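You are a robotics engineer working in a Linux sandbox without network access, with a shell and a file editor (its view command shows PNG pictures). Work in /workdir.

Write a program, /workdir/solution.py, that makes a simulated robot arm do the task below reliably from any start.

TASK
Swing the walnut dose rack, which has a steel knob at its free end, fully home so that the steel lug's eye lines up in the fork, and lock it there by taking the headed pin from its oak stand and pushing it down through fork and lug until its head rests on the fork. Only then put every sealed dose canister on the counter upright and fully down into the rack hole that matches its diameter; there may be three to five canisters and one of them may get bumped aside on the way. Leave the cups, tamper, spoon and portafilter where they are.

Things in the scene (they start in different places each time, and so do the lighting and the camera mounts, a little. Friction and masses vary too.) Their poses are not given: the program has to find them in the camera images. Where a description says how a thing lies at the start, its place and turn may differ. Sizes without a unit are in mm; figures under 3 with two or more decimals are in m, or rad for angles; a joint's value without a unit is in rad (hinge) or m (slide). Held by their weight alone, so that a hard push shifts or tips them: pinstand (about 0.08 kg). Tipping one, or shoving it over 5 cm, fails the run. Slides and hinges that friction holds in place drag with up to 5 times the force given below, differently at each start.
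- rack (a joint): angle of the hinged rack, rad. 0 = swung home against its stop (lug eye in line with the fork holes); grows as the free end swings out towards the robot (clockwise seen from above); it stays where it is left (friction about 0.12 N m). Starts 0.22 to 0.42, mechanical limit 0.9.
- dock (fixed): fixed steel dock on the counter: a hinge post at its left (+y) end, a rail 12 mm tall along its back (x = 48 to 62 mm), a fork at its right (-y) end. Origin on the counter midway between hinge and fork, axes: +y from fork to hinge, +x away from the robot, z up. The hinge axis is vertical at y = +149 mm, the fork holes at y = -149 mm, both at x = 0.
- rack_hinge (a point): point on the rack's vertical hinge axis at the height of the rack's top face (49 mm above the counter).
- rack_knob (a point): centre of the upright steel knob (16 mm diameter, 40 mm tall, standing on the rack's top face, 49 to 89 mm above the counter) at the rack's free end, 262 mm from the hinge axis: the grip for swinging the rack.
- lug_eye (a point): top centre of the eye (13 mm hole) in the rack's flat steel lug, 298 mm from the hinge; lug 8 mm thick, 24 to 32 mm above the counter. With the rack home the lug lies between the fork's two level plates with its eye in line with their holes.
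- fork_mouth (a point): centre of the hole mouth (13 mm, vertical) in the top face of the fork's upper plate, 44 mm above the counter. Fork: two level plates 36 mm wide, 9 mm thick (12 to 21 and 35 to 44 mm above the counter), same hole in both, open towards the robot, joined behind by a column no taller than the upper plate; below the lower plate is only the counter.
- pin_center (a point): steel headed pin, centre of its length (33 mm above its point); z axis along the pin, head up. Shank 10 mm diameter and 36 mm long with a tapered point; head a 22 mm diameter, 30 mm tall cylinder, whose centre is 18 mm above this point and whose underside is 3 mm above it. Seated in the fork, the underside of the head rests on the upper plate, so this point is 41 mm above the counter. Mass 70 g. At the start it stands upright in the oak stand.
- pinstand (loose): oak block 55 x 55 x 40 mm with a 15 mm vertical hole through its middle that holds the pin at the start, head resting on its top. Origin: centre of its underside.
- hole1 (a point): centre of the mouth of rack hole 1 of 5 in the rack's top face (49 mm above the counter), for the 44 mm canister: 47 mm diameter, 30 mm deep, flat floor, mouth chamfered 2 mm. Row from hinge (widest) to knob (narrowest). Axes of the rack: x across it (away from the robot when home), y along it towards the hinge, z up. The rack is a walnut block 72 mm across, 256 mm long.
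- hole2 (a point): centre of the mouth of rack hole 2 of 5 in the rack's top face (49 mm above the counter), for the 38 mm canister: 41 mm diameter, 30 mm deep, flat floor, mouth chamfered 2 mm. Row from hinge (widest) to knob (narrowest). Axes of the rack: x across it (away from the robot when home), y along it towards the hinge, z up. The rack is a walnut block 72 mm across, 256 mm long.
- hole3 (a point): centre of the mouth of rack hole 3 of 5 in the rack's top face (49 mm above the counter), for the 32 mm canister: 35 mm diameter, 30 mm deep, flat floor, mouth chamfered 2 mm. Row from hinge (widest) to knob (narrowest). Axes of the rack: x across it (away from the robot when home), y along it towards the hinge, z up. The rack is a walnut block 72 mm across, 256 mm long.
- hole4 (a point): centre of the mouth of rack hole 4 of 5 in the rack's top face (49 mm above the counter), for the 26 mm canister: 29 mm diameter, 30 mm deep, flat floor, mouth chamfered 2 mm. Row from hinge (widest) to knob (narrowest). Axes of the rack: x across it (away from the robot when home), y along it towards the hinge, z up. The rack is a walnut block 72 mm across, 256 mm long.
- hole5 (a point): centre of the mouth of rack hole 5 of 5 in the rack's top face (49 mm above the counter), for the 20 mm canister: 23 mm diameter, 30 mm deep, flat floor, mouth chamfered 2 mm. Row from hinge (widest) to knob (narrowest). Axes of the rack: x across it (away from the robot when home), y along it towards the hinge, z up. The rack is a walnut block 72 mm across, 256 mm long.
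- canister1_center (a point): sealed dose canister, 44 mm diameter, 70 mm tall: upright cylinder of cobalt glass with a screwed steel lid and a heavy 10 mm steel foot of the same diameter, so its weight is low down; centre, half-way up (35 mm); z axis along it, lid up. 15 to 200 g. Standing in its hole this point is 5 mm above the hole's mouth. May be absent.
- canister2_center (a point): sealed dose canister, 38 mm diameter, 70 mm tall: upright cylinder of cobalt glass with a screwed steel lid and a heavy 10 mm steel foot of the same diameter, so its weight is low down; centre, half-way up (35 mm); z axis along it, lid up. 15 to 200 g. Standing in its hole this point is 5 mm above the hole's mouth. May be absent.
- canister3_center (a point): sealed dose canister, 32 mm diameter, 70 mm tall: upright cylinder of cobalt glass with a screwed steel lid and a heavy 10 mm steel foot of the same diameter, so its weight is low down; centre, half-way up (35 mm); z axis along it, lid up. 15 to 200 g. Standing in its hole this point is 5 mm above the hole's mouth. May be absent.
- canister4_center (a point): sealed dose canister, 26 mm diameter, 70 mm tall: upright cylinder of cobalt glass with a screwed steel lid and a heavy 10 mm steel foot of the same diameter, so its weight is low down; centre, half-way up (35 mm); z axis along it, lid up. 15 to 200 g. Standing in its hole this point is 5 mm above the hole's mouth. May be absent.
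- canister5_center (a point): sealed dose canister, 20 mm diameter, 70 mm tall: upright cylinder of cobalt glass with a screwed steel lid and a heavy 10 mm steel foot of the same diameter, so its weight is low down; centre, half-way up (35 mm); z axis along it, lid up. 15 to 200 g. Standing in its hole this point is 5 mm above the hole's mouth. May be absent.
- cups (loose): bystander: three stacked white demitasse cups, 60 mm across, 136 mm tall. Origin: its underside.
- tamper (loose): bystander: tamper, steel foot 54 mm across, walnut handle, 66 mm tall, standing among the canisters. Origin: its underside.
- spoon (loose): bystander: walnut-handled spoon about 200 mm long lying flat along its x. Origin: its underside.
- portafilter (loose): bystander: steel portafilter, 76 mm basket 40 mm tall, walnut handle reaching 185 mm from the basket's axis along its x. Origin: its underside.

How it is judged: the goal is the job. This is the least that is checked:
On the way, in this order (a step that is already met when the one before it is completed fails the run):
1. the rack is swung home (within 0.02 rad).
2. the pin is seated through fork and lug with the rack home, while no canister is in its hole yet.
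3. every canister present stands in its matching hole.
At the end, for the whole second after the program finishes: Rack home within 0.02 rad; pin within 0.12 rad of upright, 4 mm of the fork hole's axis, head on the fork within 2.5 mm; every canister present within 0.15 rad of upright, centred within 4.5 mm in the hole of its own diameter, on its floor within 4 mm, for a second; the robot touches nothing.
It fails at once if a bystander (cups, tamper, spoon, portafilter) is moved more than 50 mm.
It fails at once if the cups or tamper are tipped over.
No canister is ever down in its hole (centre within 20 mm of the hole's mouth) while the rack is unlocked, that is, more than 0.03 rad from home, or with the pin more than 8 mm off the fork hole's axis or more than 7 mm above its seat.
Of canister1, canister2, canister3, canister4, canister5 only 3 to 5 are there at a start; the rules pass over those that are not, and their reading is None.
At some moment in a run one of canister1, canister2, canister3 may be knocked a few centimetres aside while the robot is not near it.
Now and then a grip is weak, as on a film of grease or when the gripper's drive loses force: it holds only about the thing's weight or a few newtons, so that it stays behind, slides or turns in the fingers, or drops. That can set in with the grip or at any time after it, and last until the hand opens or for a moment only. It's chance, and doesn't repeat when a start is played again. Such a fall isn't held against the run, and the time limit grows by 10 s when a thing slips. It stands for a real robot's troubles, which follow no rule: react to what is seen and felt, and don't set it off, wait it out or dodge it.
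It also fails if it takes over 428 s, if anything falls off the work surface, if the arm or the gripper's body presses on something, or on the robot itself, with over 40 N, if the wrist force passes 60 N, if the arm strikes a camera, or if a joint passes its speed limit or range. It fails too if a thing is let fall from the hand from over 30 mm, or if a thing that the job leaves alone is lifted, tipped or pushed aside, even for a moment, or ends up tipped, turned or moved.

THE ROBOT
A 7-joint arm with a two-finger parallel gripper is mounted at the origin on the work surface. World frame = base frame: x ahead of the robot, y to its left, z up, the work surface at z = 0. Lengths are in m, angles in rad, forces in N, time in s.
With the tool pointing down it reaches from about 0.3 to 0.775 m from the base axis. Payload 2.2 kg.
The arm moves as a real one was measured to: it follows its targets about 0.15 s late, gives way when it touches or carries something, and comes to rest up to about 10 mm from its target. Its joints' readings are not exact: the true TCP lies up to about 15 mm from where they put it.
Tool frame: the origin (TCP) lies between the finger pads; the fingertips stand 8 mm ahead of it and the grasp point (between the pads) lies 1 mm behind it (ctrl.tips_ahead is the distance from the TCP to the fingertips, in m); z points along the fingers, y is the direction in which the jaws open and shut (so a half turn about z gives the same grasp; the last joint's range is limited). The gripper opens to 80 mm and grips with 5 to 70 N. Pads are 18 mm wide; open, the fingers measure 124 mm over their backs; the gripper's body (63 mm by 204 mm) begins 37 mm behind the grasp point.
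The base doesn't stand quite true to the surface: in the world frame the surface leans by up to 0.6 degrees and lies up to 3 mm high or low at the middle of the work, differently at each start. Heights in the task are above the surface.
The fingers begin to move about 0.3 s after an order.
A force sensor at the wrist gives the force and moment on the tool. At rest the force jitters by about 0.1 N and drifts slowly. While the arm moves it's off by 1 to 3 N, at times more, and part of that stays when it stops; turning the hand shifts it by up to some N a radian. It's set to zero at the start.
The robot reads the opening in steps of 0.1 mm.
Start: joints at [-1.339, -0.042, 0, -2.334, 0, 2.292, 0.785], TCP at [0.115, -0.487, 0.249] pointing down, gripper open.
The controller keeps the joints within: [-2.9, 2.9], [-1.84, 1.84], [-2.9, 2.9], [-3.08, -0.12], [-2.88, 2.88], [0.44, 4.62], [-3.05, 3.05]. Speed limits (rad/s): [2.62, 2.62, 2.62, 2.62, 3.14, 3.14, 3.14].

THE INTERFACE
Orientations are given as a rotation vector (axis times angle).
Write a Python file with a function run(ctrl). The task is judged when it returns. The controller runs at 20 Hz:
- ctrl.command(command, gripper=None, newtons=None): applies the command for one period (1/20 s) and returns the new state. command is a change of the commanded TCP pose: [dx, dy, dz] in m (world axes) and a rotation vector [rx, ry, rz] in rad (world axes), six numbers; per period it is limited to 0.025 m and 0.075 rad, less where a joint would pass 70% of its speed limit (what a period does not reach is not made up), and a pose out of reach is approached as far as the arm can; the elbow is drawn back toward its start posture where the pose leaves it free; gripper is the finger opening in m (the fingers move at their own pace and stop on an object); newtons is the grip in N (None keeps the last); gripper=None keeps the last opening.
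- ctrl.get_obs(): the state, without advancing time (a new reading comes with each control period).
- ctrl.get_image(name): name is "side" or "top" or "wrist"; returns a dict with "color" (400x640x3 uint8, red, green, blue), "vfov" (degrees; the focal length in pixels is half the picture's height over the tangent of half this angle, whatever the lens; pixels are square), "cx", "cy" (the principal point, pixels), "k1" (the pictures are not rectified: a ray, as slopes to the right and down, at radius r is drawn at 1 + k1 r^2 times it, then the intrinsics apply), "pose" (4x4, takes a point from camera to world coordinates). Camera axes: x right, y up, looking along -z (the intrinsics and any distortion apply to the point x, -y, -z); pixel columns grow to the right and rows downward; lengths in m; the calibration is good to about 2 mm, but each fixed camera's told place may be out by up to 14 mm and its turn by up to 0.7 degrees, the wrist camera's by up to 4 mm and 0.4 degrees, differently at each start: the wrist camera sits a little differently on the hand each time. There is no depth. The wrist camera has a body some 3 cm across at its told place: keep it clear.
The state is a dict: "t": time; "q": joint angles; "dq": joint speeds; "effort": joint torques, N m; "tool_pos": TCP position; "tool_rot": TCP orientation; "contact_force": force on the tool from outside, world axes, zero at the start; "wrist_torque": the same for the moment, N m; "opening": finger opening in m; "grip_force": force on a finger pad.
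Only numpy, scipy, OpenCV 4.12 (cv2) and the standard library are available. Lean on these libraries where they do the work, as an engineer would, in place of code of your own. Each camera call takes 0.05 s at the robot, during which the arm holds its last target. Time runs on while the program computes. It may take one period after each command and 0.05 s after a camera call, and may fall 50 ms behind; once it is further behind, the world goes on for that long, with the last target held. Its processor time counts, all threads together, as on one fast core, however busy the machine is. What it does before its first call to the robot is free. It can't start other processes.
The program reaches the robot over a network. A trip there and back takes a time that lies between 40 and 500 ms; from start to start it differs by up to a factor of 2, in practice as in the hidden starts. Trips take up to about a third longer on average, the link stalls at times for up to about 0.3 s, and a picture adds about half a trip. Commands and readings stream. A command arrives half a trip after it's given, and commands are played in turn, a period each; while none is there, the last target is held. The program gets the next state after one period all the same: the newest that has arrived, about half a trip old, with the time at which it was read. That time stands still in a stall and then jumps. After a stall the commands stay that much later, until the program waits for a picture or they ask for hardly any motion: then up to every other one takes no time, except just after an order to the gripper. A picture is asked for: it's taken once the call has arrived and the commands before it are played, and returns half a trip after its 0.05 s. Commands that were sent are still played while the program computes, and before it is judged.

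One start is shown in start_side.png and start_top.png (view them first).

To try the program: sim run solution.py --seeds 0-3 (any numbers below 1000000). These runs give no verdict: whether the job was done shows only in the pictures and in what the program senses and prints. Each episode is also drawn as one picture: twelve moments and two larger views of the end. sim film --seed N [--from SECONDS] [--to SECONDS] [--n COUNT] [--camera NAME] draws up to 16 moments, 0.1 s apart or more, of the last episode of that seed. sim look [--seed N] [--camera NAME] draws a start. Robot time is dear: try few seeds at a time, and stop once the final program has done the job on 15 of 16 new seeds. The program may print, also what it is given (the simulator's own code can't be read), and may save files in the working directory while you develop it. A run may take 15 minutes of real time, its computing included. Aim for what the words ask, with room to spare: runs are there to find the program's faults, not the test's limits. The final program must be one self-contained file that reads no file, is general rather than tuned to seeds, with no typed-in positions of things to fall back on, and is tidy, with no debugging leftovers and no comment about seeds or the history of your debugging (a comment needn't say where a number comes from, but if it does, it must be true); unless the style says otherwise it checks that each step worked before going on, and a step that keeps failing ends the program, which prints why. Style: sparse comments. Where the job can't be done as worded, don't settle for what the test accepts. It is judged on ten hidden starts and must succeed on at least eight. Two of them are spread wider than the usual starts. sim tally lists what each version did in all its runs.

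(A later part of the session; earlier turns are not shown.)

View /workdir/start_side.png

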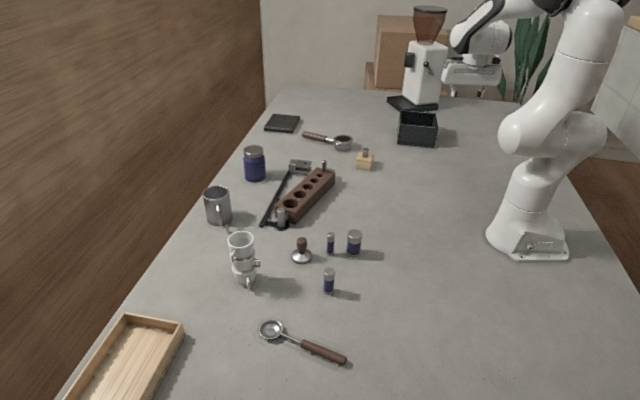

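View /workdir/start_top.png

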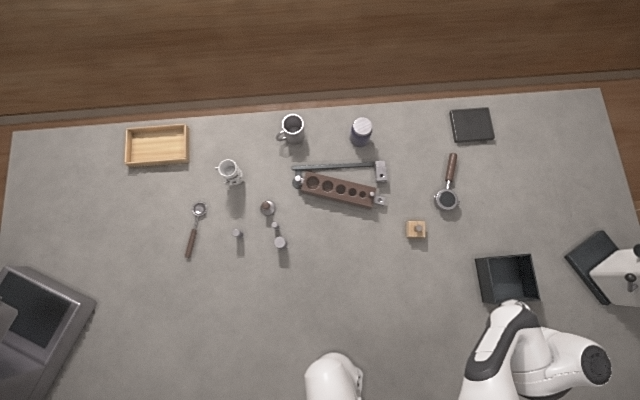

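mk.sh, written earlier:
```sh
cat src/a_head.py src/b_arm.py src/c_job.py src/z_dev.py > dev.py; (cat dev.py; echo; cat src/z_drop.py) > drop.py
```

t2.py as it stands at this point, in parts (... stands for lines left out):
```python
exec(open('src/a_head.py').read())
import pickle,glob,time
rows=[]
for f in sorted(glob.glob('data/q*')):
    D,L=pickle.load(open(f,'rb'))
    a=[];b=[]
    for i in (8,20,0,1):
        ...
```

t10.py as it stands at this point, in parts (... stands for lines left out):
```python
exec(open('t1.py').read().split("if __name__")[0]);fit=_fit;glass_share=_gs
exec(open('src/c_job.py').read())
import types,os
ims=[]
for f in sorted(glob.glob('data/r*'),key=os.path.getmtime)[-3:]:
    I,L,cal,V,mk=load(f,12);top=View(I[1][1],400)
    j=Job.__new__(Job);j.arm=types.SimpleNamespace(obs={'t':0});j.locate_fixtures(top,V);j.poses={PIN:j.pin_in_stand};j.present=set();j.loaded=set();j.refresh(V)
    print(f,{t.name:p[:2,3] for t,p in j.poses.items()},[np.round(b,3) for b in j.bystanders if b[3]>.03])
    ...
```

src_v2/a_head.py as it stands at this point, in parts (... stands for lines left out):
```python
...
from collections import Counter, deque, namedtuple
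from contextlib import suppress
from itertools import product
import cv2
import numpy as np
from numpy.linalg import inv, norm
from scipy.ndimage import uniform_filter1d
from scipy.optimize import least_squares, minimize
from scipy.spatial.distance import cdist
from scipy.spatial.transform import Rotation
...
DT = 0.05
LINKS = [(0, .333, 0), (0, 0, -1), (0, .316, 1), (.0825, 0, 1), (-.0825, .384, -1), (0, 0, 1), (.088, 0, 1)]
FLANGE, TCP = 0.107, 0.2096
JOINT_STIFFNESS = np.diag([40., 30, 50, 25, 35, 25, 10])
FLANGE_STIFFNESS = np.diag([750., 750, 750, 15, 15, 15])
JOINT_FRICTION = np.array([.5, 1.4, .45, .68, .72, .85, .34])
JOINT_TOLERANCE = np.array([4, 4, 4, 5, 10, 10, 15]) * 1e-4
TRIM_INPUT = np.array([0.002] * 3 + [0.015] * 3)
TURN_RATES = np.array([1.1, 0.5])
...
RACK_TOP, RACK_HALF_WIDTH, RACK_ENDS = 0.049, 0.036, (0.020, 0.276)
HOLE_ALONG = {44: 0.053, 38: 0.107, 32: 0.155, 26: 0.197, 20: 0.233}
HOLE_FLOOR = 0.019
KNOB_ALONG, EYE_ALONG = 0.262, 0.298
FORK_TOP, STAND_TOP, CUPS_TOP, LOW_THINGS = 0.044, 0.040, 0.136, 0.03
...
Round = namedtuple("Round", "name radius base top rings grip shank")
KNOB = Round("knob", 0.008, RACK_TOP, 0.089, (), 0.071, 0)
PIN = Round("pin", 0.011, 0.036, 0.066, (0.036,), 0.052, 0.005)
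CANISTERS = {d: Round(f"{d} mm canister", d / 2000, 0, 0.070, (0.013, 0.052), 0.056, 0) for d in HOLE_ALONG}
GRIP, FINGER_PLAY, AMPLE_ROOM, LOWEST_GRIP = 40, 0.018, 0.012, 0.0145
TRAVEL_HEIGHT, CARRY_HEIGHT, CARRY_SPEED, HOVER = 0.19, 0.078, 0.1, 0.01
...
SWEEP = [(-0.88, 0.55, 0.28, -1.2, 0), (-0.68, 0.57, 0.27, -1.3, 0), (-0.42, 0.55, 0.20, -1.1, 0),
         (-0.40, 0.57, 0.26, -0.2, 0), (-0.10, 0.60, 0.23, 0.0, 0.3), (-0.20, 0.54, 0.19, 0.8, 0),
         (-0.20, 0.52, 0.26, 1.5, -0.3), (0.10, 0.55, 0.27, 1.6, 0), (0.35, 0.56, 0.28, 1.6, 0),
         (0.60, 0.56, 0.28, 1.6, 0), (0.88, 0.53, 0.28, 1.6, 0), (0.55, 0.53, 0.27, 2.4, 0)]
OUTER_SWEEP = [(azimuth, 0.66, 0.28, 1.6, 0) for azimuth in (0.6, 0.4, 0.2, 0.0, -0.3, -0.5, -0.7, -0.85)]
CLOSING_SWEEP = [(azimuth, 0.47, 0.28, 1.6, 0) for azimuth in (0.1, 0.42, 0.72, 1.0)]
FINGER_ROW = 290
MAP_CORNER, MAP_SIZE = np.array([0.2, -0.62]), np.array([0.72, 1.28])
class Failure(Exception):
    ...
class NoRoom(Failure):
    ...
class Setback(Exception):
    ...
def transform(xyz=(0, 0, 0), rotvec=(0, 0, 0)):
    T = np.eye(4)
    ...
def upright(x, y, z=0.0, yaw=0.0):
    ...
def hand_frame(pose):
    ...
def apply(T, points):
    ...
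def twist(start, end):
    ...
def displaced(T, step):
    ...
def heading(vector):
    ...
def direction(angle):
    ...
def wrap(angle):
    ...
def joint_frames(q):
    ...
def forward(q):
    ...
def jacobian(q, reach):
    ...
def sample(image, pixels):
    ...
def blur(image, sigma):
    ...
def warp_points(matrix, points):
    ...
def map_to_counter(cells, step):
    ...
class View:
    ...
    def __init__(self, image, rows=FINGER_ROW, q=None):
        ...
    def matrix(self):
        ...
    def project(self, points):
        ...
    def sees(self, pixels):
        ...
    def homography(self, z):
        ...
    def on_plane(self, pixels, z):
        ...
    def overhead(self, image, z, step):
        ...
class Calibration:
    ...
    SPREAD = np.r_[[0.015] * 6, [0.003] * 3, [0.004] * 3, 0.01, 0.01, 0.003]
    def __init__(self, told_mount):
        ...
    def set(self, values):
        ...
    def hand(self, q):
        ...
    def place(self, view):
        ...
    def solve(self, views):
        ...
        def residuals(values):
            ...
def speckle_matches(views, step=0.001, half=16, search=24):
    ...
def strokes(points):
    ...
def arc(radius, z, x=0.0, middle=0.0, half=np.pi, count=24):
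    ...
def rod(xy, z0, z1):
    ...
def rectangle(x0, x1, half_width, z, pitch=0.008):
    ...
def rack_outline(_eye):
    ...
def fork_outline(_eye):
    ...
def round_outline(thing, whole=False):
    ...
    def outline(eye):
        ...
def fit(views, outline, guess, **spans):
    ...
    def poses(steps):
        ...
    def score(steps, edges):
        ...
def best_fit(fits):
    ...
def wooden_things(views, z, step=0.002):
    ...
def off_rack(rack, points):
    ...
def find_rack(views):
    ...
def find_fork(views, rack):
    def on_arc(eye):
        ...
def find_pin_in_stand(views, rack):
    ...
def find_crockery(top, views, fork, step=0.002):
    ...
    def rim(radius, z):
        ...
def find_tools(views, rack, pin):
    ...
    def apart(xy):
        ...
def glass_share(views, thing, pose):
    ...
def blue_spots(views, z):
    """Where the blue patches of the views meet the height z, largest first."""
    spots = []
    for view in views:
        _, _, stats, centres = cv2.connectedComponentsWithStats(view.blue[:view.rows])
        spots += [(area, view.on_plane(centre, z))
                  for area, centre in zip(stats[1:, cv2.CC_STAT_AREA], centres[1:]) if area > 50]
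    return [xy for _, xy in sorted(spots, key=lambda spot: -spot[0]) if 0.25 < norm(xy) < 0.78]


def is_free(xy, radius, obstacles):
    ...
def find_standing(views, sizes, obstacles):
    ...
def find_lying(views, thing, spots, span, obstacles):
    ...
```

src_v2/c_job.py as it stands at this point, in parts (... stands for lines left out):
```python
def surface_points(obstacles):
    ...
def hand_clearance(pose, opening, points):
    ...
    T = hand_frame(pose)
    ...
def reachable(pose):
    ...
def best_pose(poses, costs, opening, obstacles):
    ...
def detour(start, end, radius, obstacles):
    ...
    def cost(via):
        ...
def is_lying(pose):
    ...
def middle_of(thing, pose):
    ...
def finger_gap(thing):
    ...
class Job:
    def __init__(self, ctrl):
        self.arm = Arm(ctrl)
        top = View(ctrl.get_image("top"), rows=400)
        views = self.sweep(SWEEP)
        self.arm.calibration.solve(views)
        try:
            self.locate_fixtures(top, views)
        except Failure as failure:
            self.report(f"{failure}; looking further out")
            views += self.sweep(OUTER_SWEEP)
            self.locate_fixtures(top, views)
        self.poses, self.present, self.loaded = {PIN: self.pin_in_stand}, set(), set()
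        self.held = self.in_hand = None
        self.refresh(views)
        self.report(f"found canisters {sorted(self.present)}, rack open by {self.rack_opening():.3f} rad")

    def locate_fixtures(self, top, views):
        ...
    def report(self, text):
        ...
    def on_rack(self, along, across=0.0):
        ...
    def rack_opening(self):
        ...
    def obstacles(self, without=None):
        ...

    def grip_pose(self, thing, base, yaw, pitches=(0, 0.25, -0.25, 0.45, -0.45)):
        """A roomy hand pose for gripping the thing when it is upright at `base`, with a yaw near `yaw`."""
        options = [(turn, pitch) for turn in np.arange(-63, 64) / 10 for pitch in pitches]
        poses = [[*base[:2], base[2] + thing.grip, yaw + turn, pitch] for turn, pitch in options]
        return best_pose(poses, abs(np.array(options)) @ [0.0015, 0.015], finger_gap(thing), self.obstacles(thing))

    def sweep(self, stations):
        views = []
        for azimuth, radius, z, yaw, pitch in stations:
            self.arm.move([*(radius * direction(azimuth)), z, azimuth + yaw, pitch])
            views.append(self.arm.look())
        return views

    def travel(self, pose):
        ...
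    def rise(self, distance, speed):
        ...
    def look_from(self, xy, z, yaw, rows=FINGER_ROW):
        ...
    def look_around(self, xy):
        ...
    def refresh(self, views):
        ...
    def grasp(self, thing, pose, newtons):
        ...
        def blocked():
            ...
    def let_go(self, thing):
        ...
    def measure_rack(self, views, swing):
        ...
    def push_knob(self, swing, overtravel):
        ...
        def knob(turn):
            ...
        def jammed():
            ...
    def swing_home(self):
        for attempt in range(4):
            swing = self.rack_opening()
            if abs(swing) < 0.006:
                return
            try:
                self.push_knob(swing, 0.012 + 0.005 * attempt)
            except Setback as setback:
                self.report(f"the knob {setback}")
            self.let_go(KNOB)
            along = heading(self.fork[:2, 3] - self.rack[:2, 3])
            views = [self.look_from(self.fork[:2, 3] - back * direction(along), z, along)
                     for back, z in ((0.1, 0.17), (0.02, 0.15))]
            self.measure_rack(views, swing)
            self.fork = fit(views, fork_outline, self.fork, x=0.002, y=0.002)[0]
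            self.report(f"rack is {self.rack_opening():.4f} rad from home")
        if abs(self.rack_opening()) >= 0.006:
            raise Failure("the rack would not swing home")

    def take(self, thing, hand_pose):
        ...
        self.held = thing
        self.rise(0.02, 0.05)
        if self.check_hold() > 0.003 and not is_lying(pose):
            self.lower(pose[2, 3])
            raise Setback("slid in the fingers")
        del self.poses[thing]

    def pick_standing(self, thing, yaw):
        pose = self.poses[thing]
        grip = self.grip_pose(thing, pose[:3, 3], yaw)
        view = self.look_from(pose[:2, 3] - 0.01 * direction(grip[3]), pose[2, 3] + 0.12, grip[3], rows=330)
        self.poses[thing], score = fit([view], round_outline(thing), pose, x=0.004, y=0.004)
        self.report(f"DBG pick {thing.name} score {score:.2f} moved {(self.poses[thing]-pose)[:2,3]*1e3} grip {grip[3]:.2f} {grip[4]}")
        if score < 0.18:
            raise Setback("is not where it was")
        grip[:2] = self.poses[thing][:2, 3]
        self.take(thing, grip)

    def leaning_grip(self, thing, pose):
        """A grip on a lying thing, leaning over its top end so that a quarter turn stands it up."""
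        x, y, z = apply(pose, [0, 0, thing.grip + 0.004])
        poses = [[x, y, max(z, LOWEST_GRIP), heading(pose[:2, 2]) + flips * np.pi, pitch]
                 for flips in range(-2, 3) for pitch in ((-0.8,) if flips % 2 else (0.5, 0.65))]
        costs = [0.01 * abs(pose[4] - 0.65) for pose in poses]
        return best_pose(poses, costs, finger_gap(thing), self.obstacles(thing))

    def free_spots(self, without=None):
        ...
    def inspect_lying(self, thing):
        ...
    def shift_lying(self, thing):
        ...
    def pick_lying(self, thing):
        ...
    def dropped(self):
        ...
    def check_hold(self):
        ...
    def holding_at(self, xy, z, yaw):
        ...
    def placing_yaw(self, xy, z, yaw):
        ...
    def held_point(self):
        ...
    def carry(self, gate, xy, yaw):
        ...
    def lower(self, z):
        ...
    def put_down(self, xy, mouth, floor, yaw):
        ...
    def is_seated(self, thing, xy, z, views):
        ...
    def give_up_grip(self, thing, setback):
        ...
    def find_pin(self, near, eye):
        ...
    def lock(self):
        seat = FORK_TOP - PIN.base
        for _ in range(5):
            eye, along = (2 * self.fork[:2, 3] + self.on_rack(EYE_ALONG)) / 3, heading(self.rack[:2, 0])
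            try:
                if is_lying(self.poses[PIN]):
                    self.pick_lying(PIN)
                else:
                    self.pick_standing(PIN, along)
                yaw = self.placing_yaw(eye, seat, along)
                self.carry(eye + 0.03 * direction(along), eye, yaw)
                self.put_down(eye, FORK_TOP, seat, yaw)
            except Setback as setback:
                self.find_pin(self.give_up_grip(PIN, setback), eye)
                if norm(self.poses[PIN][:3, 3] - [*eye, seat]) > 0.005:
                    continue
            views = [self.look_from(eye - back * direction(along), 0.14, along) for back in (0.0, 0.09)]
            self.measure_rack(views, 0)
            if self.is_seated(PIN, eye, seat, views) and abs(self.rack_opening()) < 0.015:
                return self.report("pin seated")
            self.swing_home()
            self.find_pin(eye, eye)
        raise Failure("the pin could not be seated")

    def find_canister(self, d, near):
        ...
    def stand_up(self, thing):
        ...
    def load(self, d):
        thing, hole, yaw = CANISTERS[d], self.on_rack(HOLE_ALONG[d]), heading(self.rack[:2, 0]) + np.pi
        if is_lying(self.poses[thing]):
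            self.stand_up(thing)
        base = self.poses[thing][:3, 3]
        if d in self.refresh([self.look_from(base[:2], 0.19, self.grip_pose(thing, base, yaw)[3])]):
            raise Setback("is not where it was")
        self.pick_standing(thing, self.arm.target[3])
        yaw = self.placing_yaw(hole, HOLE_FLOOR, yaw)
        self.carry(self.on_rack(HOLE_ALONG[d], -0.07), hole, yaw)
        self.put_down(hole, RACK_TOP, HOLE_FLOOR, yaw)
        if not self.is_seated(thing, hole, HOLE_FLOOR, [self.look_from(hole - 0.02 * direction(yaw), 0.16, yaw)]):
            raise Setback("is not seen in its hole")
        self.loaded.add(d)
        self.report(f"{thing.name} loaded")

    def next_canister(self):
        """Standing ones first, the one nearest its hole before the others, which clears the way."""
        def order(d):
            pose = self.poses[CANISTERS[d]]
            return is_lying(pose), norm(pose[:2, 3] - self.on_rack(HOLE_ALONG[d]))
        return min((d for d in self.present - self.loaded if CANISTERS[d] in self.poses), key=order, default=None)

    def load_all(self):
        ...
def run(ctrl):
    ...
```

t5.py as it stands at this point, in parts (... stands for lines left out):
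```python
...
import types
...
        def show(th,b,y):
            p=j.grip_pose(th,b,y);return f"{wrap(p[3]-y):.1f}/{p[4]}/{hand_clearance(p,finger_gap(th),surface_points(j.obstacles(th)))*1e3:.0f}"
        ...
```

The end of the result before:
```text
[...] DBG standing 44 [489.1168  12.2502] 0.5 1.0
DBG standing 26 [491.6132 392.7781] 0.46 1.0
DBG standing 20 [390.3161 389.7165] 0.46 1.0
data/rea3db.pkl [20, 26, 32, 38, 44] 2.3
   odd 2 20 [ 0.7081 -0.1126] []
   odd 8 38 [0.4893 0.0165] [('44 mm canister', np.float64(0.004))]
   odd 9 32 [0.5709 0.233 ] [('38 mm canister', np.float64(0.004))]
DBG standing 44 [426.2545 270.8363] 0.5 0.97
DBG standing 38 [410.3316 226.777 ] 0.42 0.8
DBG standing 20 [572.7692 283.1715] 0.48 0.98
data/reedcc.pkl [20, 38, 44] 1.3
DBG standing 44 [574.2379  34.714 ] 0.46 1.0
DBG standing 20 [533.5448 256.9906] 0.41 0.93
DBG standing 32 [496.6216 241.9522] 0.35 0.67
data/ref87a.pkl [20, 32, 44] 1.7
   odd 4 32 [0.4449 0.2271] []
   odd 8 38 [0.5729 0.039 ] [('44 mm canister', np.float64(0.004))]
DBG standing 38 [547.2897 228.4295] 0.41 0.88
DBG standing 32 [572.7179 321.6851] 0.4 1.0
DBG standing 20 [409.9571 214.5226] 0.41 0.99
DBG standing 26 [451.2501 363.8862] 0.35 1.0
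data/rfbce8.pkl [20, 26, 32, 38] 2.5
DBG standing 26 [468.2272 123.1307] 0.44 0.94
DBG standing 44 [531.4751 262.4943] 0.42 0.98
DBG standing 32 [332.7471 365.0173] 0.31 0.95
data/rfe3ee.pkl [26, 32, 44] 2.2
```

```bash
cd /workdir; python3 - <<'E'
def sub(f,a,b):
    s=open(f).read();assert s.count(a)==1,(a,s.count(a));open(f,'w').write(s.replace(a,b))
A,C='src/a_head.py','src/c_job.py'
sub(A,'''    return [xy for _, xy in sorted(spots, key=lambda spot: -spot[0]) if 0.25 < norm(xy) < 0.78]''',
'''    spots.sort(key=lambda spot: -spot[0])
    return [xy for _, xy in spots if 0.25 < norm(xy) < 0.78 and heading(xy) > SWEEP[0][0]]''')
sub(C,'''    def sweep(self, stations):''','''    def leans_for(self, thing, base):
        """The hand pitches with which the thing can be put down at `base`."""
        leans = []
        for pitch in LEANS:
            with suppress(NoRoom):
                leans.append(self.grip_pose(thing, base, heading(self.rack[:2, 0]), [pitch])[4])
        if not leans:
            raise NoRoom(f"no room for the hand where the {thing.name} has to go")
        return leans

    def sweep(self, stations):''')
sub(C,'''    def pick_standing(self, thing, yaw):
        pose = self.poses[thing]
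        grip = self.grip_pose(thing, pose[:3, 3], yaw)
''','''    def pick_standing(self, thing, yaw, leans):
        pose = self.poses[thing]
        grip = self.grip_pose(thing, pose[:3, 3], yaw, leans)
''')
sub(C,'self.pick_standing(PIN, along)','self.pick_standing(PIN, along, self.leans_for(PIN, [*eye, seat]))')
sub(C,'''        base = self.poses[thing][:3, 3]
        if d in self.refresh([self.look_from(base[:2], 0.19, self.grip_pose(thing, base, yaw)[3])]):
            raise Setback("is not where it was")
        self.pick_standing(thing, self.arm.target[3])
''','''        base, leans = self.poses[thing][:3, 3], self.leans_for(thing, [*hole, HOLE_FLOOR])
        if d in self.refresh([self.look_from(base[:2], 0.19, self.grip_pose(thing, base, yaw, leans)[3])]):
            raise Setback("is not where it was")
        self.pick_standing(thing, self.arm.target[3], leans)
''')
sub(C,'''        def order(d):
            pose = self.poses[CANISTERS[d]]
            return is_lying(pose), norm''','''        def order(d):
            pose = self.poses[CANISTERS[d]]
            return self.hemmed_in[d], is_lying(pose), norm''')
sub(C,'''"""Standing ones first, the one nearest its hole before the others, which clears the way."""''','''"""Free and standing ones first, and of those the one nearest its hole, which clears the way."""''')
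sub(C,'''        self.held = self.in_hand = None
''','''        self.held, self.in_hand, self.hemmed_in = None, None, Counter()
''')
sub(C,'''            except Setback as setback:
                self.find_canister(d, self.give_up_grip(CANISTERS[d], setback))
''','''            except Setback as setback:
                self.find_canister(d, self.give_up_grip(CANISTERS[d], setback))
            except NoRoom as no_room:
                self.hemmed_in[d] += 1
                if self.held or self.hemmed_in[d] > 2:
                    raise
                self.find_canister(d, self.give_up_grip(CANISTERS[d], f"has to wait: {no_room}"))
''')
E
cat > t15.py <<'E'
exec(open('src/a_head.py').read());exec(open('src/c_job.py').read())
import pickle,types,time,sys
J=pickle.load(open('jobs.pkl','rb'));names={t.name:t for t in [PIN,*CANISTERS.values()]}
def mkj(D):
    j=Job.__new__(Job);j.__dict__.update(D);j.poses={names[n]:p for n,p in D['poses'].items()};j.loaded=set();j.hemmed_in=Counter()
    j.rack=j.rack@upright(0,0,0,j.rack_opening());return j
def show(j,th,b,y,l=LEANS):
    p=j.grip_pose(th,b,y,l);return p[4],f"{wrap(p[3]-y):.1f}/{p[4]}/{hand_clearance(p,finger_gap(th),surface_points(j.obstacles(th)))*1e3:.0f}"
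for f,D in J:
    j=mkj(D);a=heading(j.rack[:2,0]);ts=[];print(f,end=' ')
    try:
        def both(th,goal,y):
            t=time.time();l=j.leans_for(th,goal);ts.append(time.time()-t);p,s=show(j,th,j.poses[th][:3,3],y,l);print(th.name[:3],s,show(j,th,goal,y,[p])[1],end=' | ');j.poses[th]=upright(*goal)
        print('knob',show(j,KNOB,[*j.on_rack(KNOB_ALONG),0],a,[0])[1],end=' | ');both(PIN,[*j.fork[:2,3],.008],a)
        while (d:=j.next_canister()): both(CANISTERS[d],[*j.on_rack(HOLE_ALONG[d]),HOLE_FLOOR],a+np.pi);j.loaded.add(d)
        print('t',np.round(ts,1))
    except Failure as e:print('FAIL',e)
# jar close behind a full rack
for back in (.11,.125,.14):
  for al in np.arange(.03,.34,.04):
    j=mkj(J[5][1]);j.bystanders=[(*j.on_rack(al,back),.042,POT_TOP)];a=heading(j.rack[:2,0]);j.poses={};out=[]
    def tr(th,g,l=None):
        try: return str(len(j.leans_for(th,g)))+':'+show(j,th,g,a)[1] if l is None else show(j,th,g,a,l)[1]
        except NoRoom: return 'NO'
    out+=[tr(KNOB,[*j.on_rack(KNOB_ALONG),0],[0]),tr(PIN,[*j.fork[:2,3],.008])]
    j.poses={PIN:upright(*j.fork[:2,3],.008),**{t:upright(*j.on_rack(HOLE_ALONG[d]),HOLE_FLOOR) for d,t in CANISTERS.items()}}
    print(back,round(al,2),out,[tr(t,j.poses[t][:3,3]) for t in CANISTERS.values()])
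E
python3 t15.py
```

```text
data/r08d3e.pkl knob 0.0/0.0/12 | pin 0.0/0.0/10 0.0/0.0/8 | 38  0.0/0.0/20 0.0/0.0/16 | 44  1.1/0.0/12 0.0/0.0/16 | 20  0.0/0.0/26 0.0/0.0/9 | 32  0.0/0.0/39 0.0/0.0/16 | t [0.5 0.  0.1 0.3 0.1]
data/r1d30d.pkl knob 0.0/0.0/12 | pin 0.0/0.0/10 0.0/0.0/8 | 38  -0.1/-0.45/13 0.0/-0.45/13 | 26  0.0/0.0/45 0.0/0.0/16 | 20  0.0/0.0/43 0.0/0.0/9 | t [0.4 0.  0.  0.4]
data/r1d334.pkl knob 0.0/0.0/12 | pin 0.0/0.0/10 0.0/0.0/8 | 26  0.0/0.0/54 0.0/0.0/16 | 44  0.1/0.0/12 0.8/0.0/13 | 32  0.0/0.0/26 0.0/0.0/13 | t [0.3 0.  0.2 0.2]
data/r3d35a.pkl knob 0.0/0.0/12 | pin 0.0/0.0/10 0.0/0.0/8 | 44  0.0/0.0/24 0.0/0.0/16 | 32  0.0/0.0/26 0.0/0.0/16 | 20  0.9/0.0/12 0.0/0.0/9 | t [0.3 0.  0.1 0.3]
data/r40cb4.pkl knob 0.0/0.0/12 | pin 0.0/0.0/10 0.0/0.0/8 | 38  0.0/0.0/28 0.0/0.0/16 | 26  0.0/0.0/23 0.0/0.0/16 | 32  0.0/0.0/28 0.0/0.0/16 | 44  0.0/0.0/35 0.0/0.0/16 | 20  0.0/0.0/45 0.0/0.0/9 | t [0.3 0.1 0.1 0.3 0.1 0.4]
data/r42da4.pkl knob 0.9/0.0/12 | pin 0.0/0.0/10 0.7/0.0/5 | 20  0.0/0.0/22 0.6/0.0/4 | 44  0.0/0.0/59 0.4/0.0/13 | 32  0.4/0.0/17 0.0/0.0/16 | 26  0.2/0.0/14 0.4/0.0/11 | 38  0.0/0.0/68 0.0/0.0/16 | t [0.3 0.4 0.1 0.1 0.4 0.2]
data/r55617.pkl knob 0.0/0.0/12 | pin 0.0/0.0/10 0.0/0.0/8 | 32  0.0/0.0/29 0.0/0.0/16 | 44  0.8/0.0/14 0.0/0.0/16 | 26  0.0/0.0/39 0.0/0.0/14 | 38  0.0/0.0/31 0.0/0.0/16 | 20  0.0/0.0/68 0.0/0.0/9 | t [0.4 0.  0.  0.1 0.2 0.4]
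data/r5d00e.pkl knob 0.0/0.0/12 | pin 0.0/0.0/10 0.0/0.0/8 | 38  0.0/0.0/19 0.0/0.0/16 | 32  0.0/0.0/27 0.0/0.0/16 | 20  0.0/0.0/68 0.0/0.0/9 | t [0.3 0.  0.1 0.3]
data/r7ba81.pkl knob 0.0/0.0/12 | pin 0.0/0.0/10 0.0/0.0/8 | 38  0.0/0.0/28 0.0/0.0/16 | 26  0.0/0.0/28 0.0/0.0/16 | 20  0.5/0.45/9 0.0/0.45/3 | t [0.3 0.  0.  0.4]
data/r88685.pkl knob 0.0/0.0/12 | pin 0.0/0.0/10 0.0/0.0/8 | 26  0.0/0.0/52 0.0/0.0/16 | 44  0.0/0.0/22 0.0/0.0/16 | 38  0.0/0.0/18 0.0/0.0/16 | 20  0.0/0.0/28 0.0/0.0/9 | 32  0.0/0.0/25 0.0/0.0/16 | t [0.6 0.1 0.  0.1 0.4 0.2]
data/rc7cf3.pkl knob 0.0/0.0/12 | pin 0.0/0.0/10 0.0/0.0/8 | 32  0.0/0.0/26 0.0/0.0/16 | 26  1.7/0.0/12 0.0/0.0/14 | 44  0.0/0.0/58 0.0/0.0/16 | 20  0.0/0.0/29 0.0/0.0/9 | t [0.4 0.1 0.2 0.1 0.8]
data/rea3db.pkl knob 0.5/0.0/12 | pin 0.0/0.0/10 0.7/0.0/5 | 38  1.0/0.0/13 0.0/0.0/16 | 44  0.0/0.0/39 0.5/0.0/16 | 32  0.0/0.0/51 0.0/0.0/16 | 26  0.0/0.0/22 0.0/0.0/14 | 20  0.0/0.0/68 0.1/0.0/8 | t [0.4 0.  0.2 0.1 0.2 0.6]
data/reedcc.pkl knob 0.0/0.0/12 | pin 0.0/0.0/10 0.0/0.0/8 | 44  0.0/0.0/14 0.0/0.0/16 | 38  0.0/0.0/26 0.0/0.0/16 | 20  -0.8/0.0/12 0.0/0.0/9 | t [0.3 0.1 0.1 0.3]
data/ref87a.pkl knob 0.0/0.0/12 | pin 0.0/0.0/10 0.0/0.0/8 | 44  0.0/0.0/20 0.0/0.0/16 | 32  -0.6/0.0/14 0.0/0.0/16 | 20  -0.6/0.0/15 0.0/0.0/9 | t [0.4 0.  0.1 0.4]
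data/rfbce8.pkl knob 0.0/0.0/12 | pin 0.0/0.0/10 0.0/0.0/8 | 38  1.3/0.0/13 0.0/0.0/16 | 20  0.0/0.0/64 0.0/0.0/9 | 32  0.9/0.0/16 0.0/0.0/16 | 26  0.0/0.0/68 0.0/0.0/14 | t [0.4 0.  0.3 0.1 0.3]
data/rfe3ee.pkl knob 0.0/0.0/12 | pin 0.0/0.0/10 0.0/0.0/8 | 44  0.0/0.0/32 0.5/0.0/16 | 26  0.0/0.0/28 0.0/0.0/16 | 32  0.0/0.0/68 0.0/0.0/16 | t [0.4 0.1 0.  0.1]
0.11 0.03 ['0.0/0.0/12', '5:0.0/0.0/8'] ['5:2.5/0.0/10', '5:-0.1/0.0/14', '5:0.0/0.0/16', '5:0.0/0.0/14', '5:0.0/0.0/9']
0.11 0.07 ['0.0/0.0/12', '5:0.0/0.0/8'] ['5:0.7/0.0/10', '5:2.6/0.0/12', '5:0.0/0.0/13', '5:0.0/0.0/14', '5:0.0/0.0/9']
0.11 0.11 ['0.0/0.0/12', '5:0.0/0.0/8'] ['5:0.3/0.0/13', '5:0.8/0.0/4', '5:-0.4/0.0/10', '5:0.0/0.0/14', '5:0.0/0.0/9']
0.11 0.15 ['0.0/0.0/12', '5:0.0/0.0/8'] ['5:0.0/0.0/16', '5:0.5/0.0/14', '4:2.4/0.0/4', '5:-0.4/0.0/11', '5:0.0/0.0/9']
0.11 0.19 ['-0.2/0.0/12', '5:0.0/0.0/8'] ['5:0.0/0.0/16', '5:0.1/0.0/16', '5:0.5/0.0/10', '3:2.4/0.0/3', '3:-0.4/0.0/7']
0.11 0.23 ['1.2/0.0/12', '5:-0.2/0.0/7'] ['5:0.0/0.0/16', '5:0.0/0.0/16', '5:0.1/0.0/12', '5:0.5/0.0/8', '1:0.7/0.0/0']
0.11 0.27 ['0.9/0.0/12', '5:-0.6/0.0/5'] ['5:0.0/0.0/16', '5:0.0/0.0/16', '5:0.0/0.0/16', '5:0.2/0.0/13', '5:0.5/0.0/5']
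0.11 0.31 ['0.4/0.0/12', '4:0.7/0.0/5'] ['5:0.0/0.0/16', '5:0.0/0.0/16', '5:0.0/0.0/16', '5:0.0/0.0/14', '5:0.1/0.0/9']
0.125 0.03 ['0.0/0.0/12', '5:0.0/0.0/8'] ['5:2.5/0.0/12', '5:-0.1/0.0/16', '5:0.0/0.0/16', '5:0.0/0.0/14', '5:0.0/0.0/9']
0.125 0.07 ['0.0/0.0/12', '5:0.0/0.0/8'] ['5:0.6/0.0/11', '5:2.6/0.0/12', '5:0.0/0.0/16', '5:0.0/0.0/14', '5:0.0/0.0/9']
0.125 0.11 ['0.0/0.0/12', '5:0.0/0.0/8'] ['5:0.3/0.0/16', '5:0.7/0.0/7', '5:-0.4/0.0/13', '5:0.0/0.0/14', '5:0.0/0.0/9']
0.125 0.15 ['0.0/0.0/12', '5:0.0/0.0/8'] ['5:0.0/0.0/16', '5:0.4/0.0/15', '5:0.7/0.0/3', '5:-0.4/0.0/11', '5:0.0/0.0/9']
0.125 0.19 ['-0.1/0.0/12', '5:0.0/0.0/8'] ['5:0.0/0.0/16', '5:0.0/0.0/15', '5:0.5/0.0/11', '5:2.5/0.0/6', '3:-0.4/0.0/7']
0.125 0.23 ['-0.5/0.0/12', '5:-0.1/0.0/7'] ['5:0.0/0.0/16', '5:0.0/0.0/16', '5:0.1/0.0/15', '5:0.5/0.0/9', '3:0.7/0.0/2']
0.125 0.27 ['0.7/0.0/12', '5:-0.5/0.0/5'] ['5:0.0/0.0/16', '5:0.0/0.0/16', '5:0.0/0.0/16', '5:0.1/0.0/14', '5:0.4/0.0/7']
0.125 0.31 ['0.4/0.0/12', '5:0.6/0.0/5'] ['5:0.0/0.0/16', '5:0.0/0.0/16', '5:0.0/0.0/16', '5:0.0/0.0/14', '5:0.0/0.0/9']
0.14 0.03 ['0.0/0.0/12', '5:0.0/0.0/8'] ['5:2.5/0.0/12', '5:0.0/0.0/16', '5:0.0/0.0/16', '5:0.0/0.0/14', '5:0.0/0.0/9']
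0.14 0.07 ['0.0/0.0/12', '5:0.0/0.0/8'] ['5:0.6/0.0/14', '5:2.6/0.0/12', '5:0.0/0.0/16', '5:0.0/0.0/14', '5:0.0/0.0/9']
0.14 0.11 ['0.0/0.0/12', '5:0.0/0.0/8'] ['5:0.2/0.0/15', '5:0.6/0.0/10', '5:-0.3/0.0/14', '5:0.0/0.0/14', '5:0.0/0.0/9']
0.14 0.15 ['0.0/0.0/12', '5:0.0/0.0/8'] ['5:0.0/0.0/16', '5:0.3/0.0/12', '5:0.7/0.0/6', '5:-0.3/0.0/12', '5:0.0/0.0/9']
0.14 0.19 ['0.0/0.0/12', '5:0.0/0.0/8'] ['5:0.0/0.0/16', '5:0.0/0.0/16', '5:0.4/0.0/13', '5:2.6/0.0/8', '5:-0.2/0.0/8']
0.14 0.23 ['-0.4/0.0/12', '5:0.0/0.0/8'] ['5:0.0/0.0/16', '5:0.0/0.0/16', '5:0.0/0.0/16', '5:0.4/0.0/11', '5:0.6/0.0/4']
0.14 0.27 ['0.6/0.0/12', '5:-0.4/0.0/5'] ['5:0.0/0.0/16', '5:0.0/0.0/16', '5:0.0/0.0/16', '5:0.0/0.0/14', '5:0.3/0.0/8']
0.14 0.31 ['0.3/0.0/12', '5:0.5/0.0/5'] ['5:0.0/0.0/16', '5:0.0/0.0/16', '5:0.0/0.0/16', '5:0.0/0.0/14', '5:0.0/0.0/9']
```

```bash
cd /workdir; sed -i 's/apply(pose, \[0, 0, thing.grip + 0.004\])/apply(pose, [0, 0, thing.top - 0.01])/' src/c_job.py; sh mk.sh; sim run dev.py --seeds 101,102,107 2>&1 | cut -c1-200
```

```text
seed 101: ran (245.77 s, 2.27 s of it while the program computed)
  peaks (forces smoothed over 0.04 s; joint_speed as a share of its limit): {'wrist_N': 3.48, 'joint_speed': 0.39}
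  printed:
    calibrated on 1718 patches, median error 0.12 mm
    DBG standing 44 [423.3  94.8] 0.32 0.66
    DBG standing 38 [438.5 307.6] 0.39 0.8
    DBG standing 26 [505.1 201.5] 0.44 0.99
    DBG standing 20 [550.2  90.4] 0.42 1.0
    DBG standing 44 [382.1  76.8] 0.29 0.45
    DBG standing 32 [600.7 272.3] 0.51 1.0
     43.3 s  found canisters [20, 26, 32, 38, 44], rack open by 0.278 rad
     69.6 s  rack is -0.0001 rad from home
     72.1 s  DBG pick pin score 0.39 moved [-0.1  0.4] grip -1.55 0.0
     79.0 s  DBG hold shift 0.4 0.44 0.48 grip 40.0
     83.4 s  DBG hold shift 0.0 0.44 0.44 grip 40.0
     90.7 s  DBG lowered gap 0.4 [0.1 0.1 2.4]
     97.0 s  DBG seated pin [ 0.4 -0.7  1.1] 0.42
     97.0 s  pin seated
    DBG standing 44 [382.5  76.6] 0.59 1.0
    104.2 s  DBG 44 now at [382.5  76.6], was [423.3  94.8]
    107.1 s  DBG pick 20 mm canister score 0.49 moved [0.1 0.6] grip 1.59 0.0
    113.6 s  DBG hold shift 0.4 0.42 0.43 grip 40.0
    118.5 s  DBG hold shift 0.2 0.44 0.45 grip 40.0
    123.8 s  DBG lowered gap 0.3 [-0.8  0.1  2.8]
    127.8 s  DBG seated 20 mm canister [-0.3 -0.9  0. ] 0.48
    127.8 s  20 mm canister loaded
    132.9 s  DBG pick 44 mm canister score 0.49 moved [-0.6  0.1] grip 1.59 0.0
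    140.1 s  DBG hold shift 0.2 0.53 0.53 grip 40.0
    145.1 s  DBG hold shift 0.2 0.53 0.53 grip 40.0
    150.5 s  DBG lowered gap 0.7 [-0.5  0.   2.6]
    154.3 s  DBG seated 44 mm canister [ 0.3 -0.2  0. ] 0.59
    154.3 s  44 mm canister loaded
    159.1 s  DBG pick 32 mm canister score 0.41 moved [0.2 0. ] grip 1.99 0.0
    166.8 s  DBG hold shift 0.4 0.48 0.48 grip 40.0
    174.9 s  DBG hold shift 0.1 0.47 0.47 grip 40.0
    181.9 s  DBG lowered gap -0.0 [-0.5  0.   2.2]
    186.1 s  DBG seated 32 mm canister [-0.6 -0.2  0. ] 0.52
    186.1 s  32 mm canister loaded
    191.7 s  DBG pick 26 mm canister score 0.40 moved [0.4 0.1] grip 1.79 0.0
    199.8 s  DBG hold shift 0.2 0.40 0.39 grip 39.9
    205.5 s  DBG hold shift 0.1 0.40 0.41 grip 39.9
    210.8 s  DBG lowered gap 0.3 [-1.3 -0.4  2.5]
    214.6 s  DBG seated 26 mm canister [-0.5 -0.2  0. ] 0.50
    214.6 s  26 mm canister loaded
    221.3 s  DBG pick 38 mm canister score 0.45 moved [-0.1 -0.1] grip 1.59 0.0
    227.9 s  DBG hold shift 0.5 0.51 0.51 grip 40.0
    234.1 s  DBG hold shift 0.4 0.52 0.52 grip 40.0
    240.3 s  DBG lowered gap 0.3 [-0.6 -0.   2.3]
    244.2 s  DBG seated 38 mm canister [ 0.2 -0.3  0. ] 0.53
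    244.2 s  38 mm canister loaded
    244.2 s  done: rack locked, canisters [20, 26, 32, 38, 44] loaded
    log data/r42da4.pkl
seed 102: ran (216.74 s, 2.08 s of it while the program computed)
  peaks (forces smoothed over 0.04 s; joint_speed as a share of its limit): {'wrist_N': 3.12, 'joint_speed': 0.39}
  printed:
    calibrated on 1516 patches, median error 0.12 mm
    DBG standing 44 [426.3 270.8] 0.5 0.97
    DBG standing 38 [410.4 226.8] 0.42 0.8
    DBG standing 20 [572.8 283.2] 0.48 0.98
     43.2 s  found canisters [20, 38, 44], rack open by 0.357 rad
     67.8 s  rack is -0.0005 rad from home
     70.3 s  DBG pick pin score 0.37 moved [0.2 0.1] grip -1.62 0.0
     76.9 s  DBG hold shift 0.0 0.46 0.46 grip 40.0
     81.1 s  DBG hold shift 0.1 0.44 0.45 grip 40.0
     87.1 s  DBG lowered gap 0.1 [-0.3  0.   2.3]
     92.7 s  DBG seated pin [ 0.6 -0.5 -0.1] 0.43
     92.7 s  pin seated
    102.1 s  DBG pick 44 mm canister score 0.51 moved [-0.   0.1] grip 1.52 0.0
    108.9 s  DBG hold shift 0.6 0.52 0.52 grip 40.0
    114.3 s  DBG hold shift 0.7 0.50 0.50 grip 40.0
    121.0 s  DBG lowered gap 0.2 [-0.4  0.   2.2]
    125.0 s  DBG seated 44 mm canister [ 0.3 -0.   0. ] 0.56
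    125.0 s  44 mm canister loaded
    130.2 s  DBG pick 38 mm canister score 0.50 moved [-0.1  0.1] grip 1.52 0.0
    135.0 s  the 38 mm canister is gripped too weakly
    144.1 s  DBG seated 38 mm canister [ 2.7 -3.1  8.5] 0.28
    DBG standing 38 [410.8 227. ] 0.53 1.0
    148.3 s  DBG pick 38 mm canister score 0.48 moved [0. 0.] grip 1.52 0.0
    156.1 s  DBG hold shift 0.4 0.52 0.52 grip 40.0
    161.7 s  DBG hold shift 0.6 0.46 0.47 grip 40.0
    167.0 s  DBG lowered gap 0.3 [-0.9 -0.1  2.1]
    170.9 s  DBG seated 38 mm canister [ 0.7 -0.4  0. ] 0.50
    170.9 s  38 mm canister loaded
    175.6 s  DBG pick 20 mm canister score 0.34 moved [ 0.2 -0.3] grip 0.72 0.0
    183.6 s  DBG hold shift 0.3 0.45 0.47 grip 40.0
    189.9 s  DBG hold shift 0.3 0.46 0.47 grip 40.0
    196.6 s  DBG lowered gap -0.3 [-0.6  0.3  2.4]
    200.5 s  DBG seated 20 mm canister [-0.  -0.1  0. ] 0.57
    200.5 s  20 mm canister loaded
    215.1 s  done: rack locked, canisters [20, 38, 44] loaded
    log data/reedcc.pkl
seed 107: ran (273.93 s, 1.81 s of it while the program computed)
  peaks (forces smoothed over 0.04 s; joint_speed as a share of its limit): {'wrist_N': 2.97, 'joint_speed': 0.39}
  printed:
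    calibrated on 1363 patches, median error 0.11 mm
    DBG standing 38 [573.9 229.8] 0.46 1.0
    DBG standing 32 [471.4  91.5] 0.47 0.96
    DBG standing 44 [489.1  12.3] 0.5 1.0
    DBG standing 26 [491.6 392.8] 0.46 1.0
    DBG standing 20 [390.3 389.7] 0.46 1.0
     47.0 s  found canisters [20, 26, 32, 38, 44], rack open by 0.317 rad
     73.8 s  rack is -0.0009 rad from home
     77.1 s  DBG pick pin score 0.43 moved [ 0.1 -0. ] grip -1.52 0.0
     84.2 s  DBG hold shift 0.1 0.42 0.43 grip 40.0
     90.3 s  DBG hold shift 0.0 0.38 0.39 grip 40.0
     96.9 s  DBG lowered gap 0.6 [-0.4  0.3  2. ]
    104.0 s  DBG seated pin [ 0.2 -0.3  1.1] 0.41
    104.0 s  pin seated
    DBG standing 38 [599.  264.6] 0.46 1.0
    112.0 s  DBG 38 now at [599.  264.6], was [573.9 229.8]
    116.5 s  DBG pick 38 mm canister score 0.41 moved [0.1 0.2] grip 2.83 0.0
    125.2 s  DBG hold shift 0.1 0.49 0.49 grip 40.0
    132.8 s  DBG hold shift 0.2 0.54 0.55 grip 40.0
    139.8 s  DBG lowered gap -0.0 [-0.6 -0.   2.2]
    144.1 s  DBG seated 38 mm canister [ 0.2 -0.4  0. ] 0.63
    144.1 s  38 mm canister loaded
    149.5 s  DBG pick 44 mm canister score 0.29 moved [0.3 0. ] grip 1.63 0.0
    157.7 s  DBG hold shift 0.4 0.52 0.53 grip 40.0
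    162.6 s  DBG hold shift 0.3 0.51 0.51 grip 40.0
    168.6 s  DBG lowered gap 0.6 [-0.9 -0.   2.3]
    173.2 s  DBG seated 44 mm canister [0.2 0.3 0. ] 0.64
    173.2 s  44 mm canister loaded
    179.1 s  DBG pick 32 mm canister score 0.35 moved [0.1 0.3] grip 1.63 0.0
    187.4 s  DBG hold shift 0.1 0.51 0.51 grip 40.0
    192.1 s  DBG hold shift 0.5 0.50 0.50 grip 40.0
    197.8 s  DBG lowered gap 0.5 [-0.5  0.   2.3]
    202.6 s  DBG seated 32 mm canister [-0.4 -0.1  0. ] 0.62
    202.6 s  32 mm canister loaded
    210.0 s  DBG pick 26 mm canister score 0.33 moved [0.6 0.4] grip 1.63 0.0
    218.4 s  DBG hold shift 0.4 0.49 0.49 grip 40.0
    226.0 s  DBG hold shift 0.2 0.50 0.50 grip 40.0
    231.8 s  DBG lowered gap 0.1 [-0.5 -0.2  2.2]
    236.1 s  DBG seated 26 mm canister [-0.4 -0.9  0. ] 0.57
    236.1 s  26 mm canister loaded
    245.2 s  DBG pick 20 mm canister score 0.35 moved [0.4 0.4] grip 1.63 0.0
    253.4 s  DBG hold shift 0.1 0.45 0.45 grip 40.0
    262.1 s  DBG hold shift 0.3 0.42 0.44 grip 40.0
    267.8 s  DBG lowered gap 0.3 [-0.7  0.4  2.4]
    272.3 s  DBG seated 20 mm canister [-0.5 -0.5  0. ] 0.59
    272.3 s  20 mm canister loaded
    272.3 s  done: rack locked, canisters [20, 26, 32, 38, 44] loaded
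    log data/rea3db.pkl
seed 101 drawn, picture: /workdir/pics/film_54_101.png
seed 102 drawn, picture: /workdir/pics/film_54_102.png
seed 107 drawn, picture: /workdir/pics/film_54_107.png
3 run
```

View /workdir/pics/film_54_107.png

```bash
cd /workdir; awk 'length>120' solution.py; grep -n -i "dbg\|seed" solution.py; python3 -m pyflakes solution.py 2>&1 | head; md5sum solution.py
```

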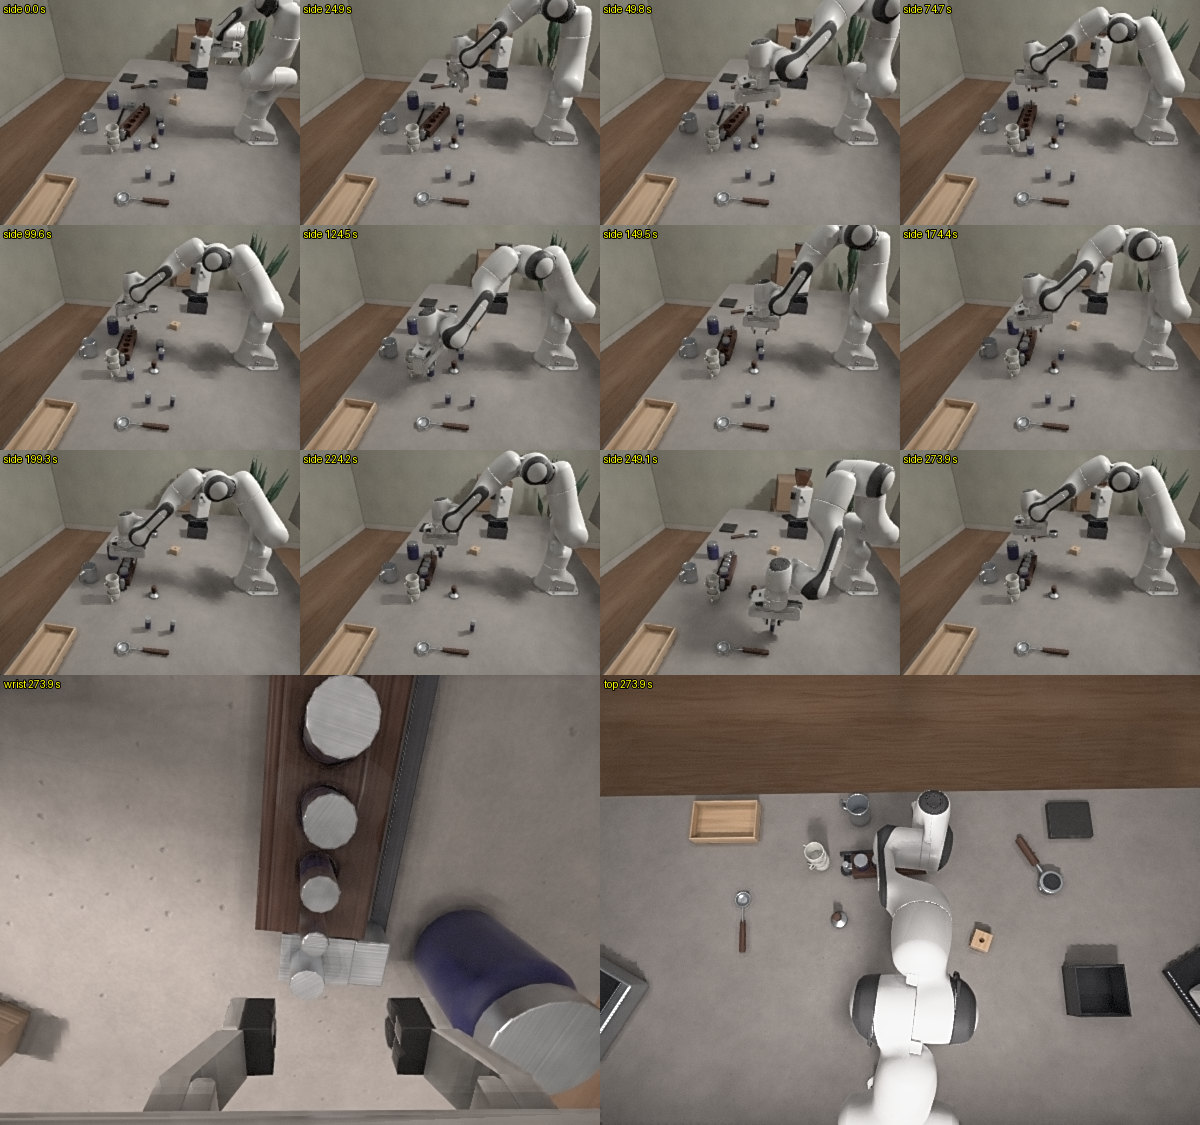

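```text
2413fedded431e0dcad9d3e07986e3e4  solution.py
```

```bash
cd /workdir; sim run solution.py --seeds 110-113 2>&1 | cut -c1-200
```

```text
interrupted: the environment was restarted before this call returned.
```

Call bash:
```json
{"restart": true}
```

```bash
cd /workdir; md5sum solution.py; python3 -m py_compile solution.py && echo compiles; grep -v DBG dev.py | head -n $(wc -l < solution.py) | cmp - solution.py && echo same_as_dev; pgrep -af "sim run"; ls -lt --time-style=full-iso pics | head -12; timeout 30 sim tally | tail -40
```

```text
2413fedded431e0dcad9d3e07986e3e4  solution.py
compiles
same_as_dev
total 88540
-rw-r--r-- 1 agent agent 1706077 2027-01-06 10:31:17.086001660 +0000 film_54_107.png
-rw-r--r-- 1 agent agent 1668268 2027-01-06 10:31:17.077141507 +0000 film_54_102.png
-rw-r--r-- 1 agent agent 1705689 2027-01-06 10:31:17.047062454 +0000 film_54_101.png
-rw-r--r-- 1 agent agent 1651800 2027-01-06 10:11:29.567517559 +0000 film_51_107.png
-rw-r--r-- 1 agent agent 1650144 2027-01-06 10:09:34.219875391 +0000 film_50_102.png
-rw-r--r-- 1 agent agent 1633608 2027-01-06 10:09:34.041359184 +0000 film_50_101.png
-rw-r--r-- 1 agent agent 1653967 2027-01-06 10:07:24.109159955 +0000 film_48_107.png
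-rw-r--r-- 1 agent agent 1651421 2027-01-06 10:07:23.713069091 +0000 film_48_106.png
-rw-r--r-- 1 agent agent 1666803 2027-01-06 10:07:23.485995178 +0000 film_48_105.png
-rw-r--r-- 1 agent agent 1646709 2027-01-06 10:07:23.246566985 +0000 film_48_104.png
-rw-r--r-- 1 agent agent 1693460 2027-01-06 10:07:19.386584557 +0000 film_48_103.png
versions 1-9: 27 runs
version 10, drop.py: 2 runs, on seeds 13-14; peak wrist force 4 N, highest fall 61 mm, largest shift of a thing to be left alone 0 mm
version 11, dev.py: 1 runs, on seeds 15; peak wrist force 4 N, highest fall 0 mm, largest shift of a thing to be left alone 0 mm
version 12, d2.py: 2 runs, on seeds 13-14; peak wrist force 2 N, highest fall 74 mm, largest shift of a thing to be left alone 0 mm
version 13, d1.py: 2 runs, on seeds 14-15; peak wrist force 4 N, highest fall 49 mm, largest shift of a thing to be left alone 0 mm
version 14, d2.py: 2 runs, on seeds 13-14; peak wrist force 4 N, highest fall 74 mm, largest shift of a thing to be left alone 0 mm
version 15, d2.py: 2 runs, on seeds 13-14; peak wrist force 4 N, highest fall 101 mm, largest shift of a thing to be left alone 0 mm
version 16, d2.py: 1 runs, on seeds 14; peak wrist force 2 N, highest fall 24 mm, largest shift of a thing to be left alone 0 mm
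version 17, d1.py: 1 runs, on seeds 16; peak wrist force 6 N, highest fall 49 mm, largest shift of a thing to be left alone 0 mm
version 18, solution.py: 8 runs, on seeds 100-107; peak wrist force 5 N, highest fall 0 mm, largest shift of a thing to be left alone 2 mm
version 19, surv.py: 3 runs, on seeds 101-102,107; peak wrist force 1 N, highest fall 0 mm, largest shift of a thing to be left alone 0 mm
version 20, dev.py: 3 runs, on seeds 101-102,107; peak wrist force 4 N, highest fall 0 mm, largest shift of a thing to be left alone 0 mm
version 21, solution.py as it stands: 4 runs, on seeds 110-113; peak wrist force 1 N, highest fall 0 mm, largest shift of a thing to be left alone 0 mm
```

```bash
cd /workdir; timeout 270 sim run solution.py --seeds 110-113 > b1.log 2>&1; cut -c1-170 b1.log
```

```bash
cd /workdir; PYTHONUNBUFFERED=1 timeout 500 sim run solution.py --seeds 110-112 > b2.log 2>&1; cut -c1-170 b2.log; timeout 10 sim tally | tail -1
```

```text
seed 110: ran (240.11 s, 1.46 s of it while the program computed)
  peaks (forces smoothed over 0.04 s; joint_speed as a share of its limit): {'wrist_N': 3.12, 'joint_speed': 0.39}
  printed:
    calibrated on 1481 patches, median error 0.12 mm
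     43.3 s  found canisters [20, 26, 32, 44], rack open by 0.267 rad
     67.9 s  rack is 0.0004 rad from home
     99.3 s  pin seated
    135.3 s  32 mm canister loaded
    163.4 s  44 mm canister loaded
    191.3 s  26 mm canister loaded
    224.0 s  20 mm canister loaded
    238.6 s  done: rack locked, canisters [20, 26, 32, 44] loaded
seed 111: ran (256.47 s, 2.17 s of it while the program computed)
  peaks (forces smoothed over 0.04 s; joint_speed as a share of its limit): {'wrist_N': 3.16, 'joint_speed': 0.39}
  printed:
    calibrated on 1533 patches, median error 0.12 mm
     43.7 s  found canisters [20, 26, 32, 38], rack open by 0.375 rad
     70.2 s  rack is -0.0004 rad from home
     95.8 s  pin seated
    125.2 s  38 mm canister loaded
    152.6 s  26 mm canister loaded
    165.7 s  the 20 mm canister is gripped too weakly
    203.1 s  20 mm canister loaded
    240.1 s  32 mm canister loaded
    254.9 s  done: rack locked, canisters [20, 26, 32, 38] loaded
version 21, solution.py as it stands: 10 runs, on seeds 110-113; peak wrist force 4 N, highest fall 0 mm, largest shift of a thing to be left alone 0 mm
```

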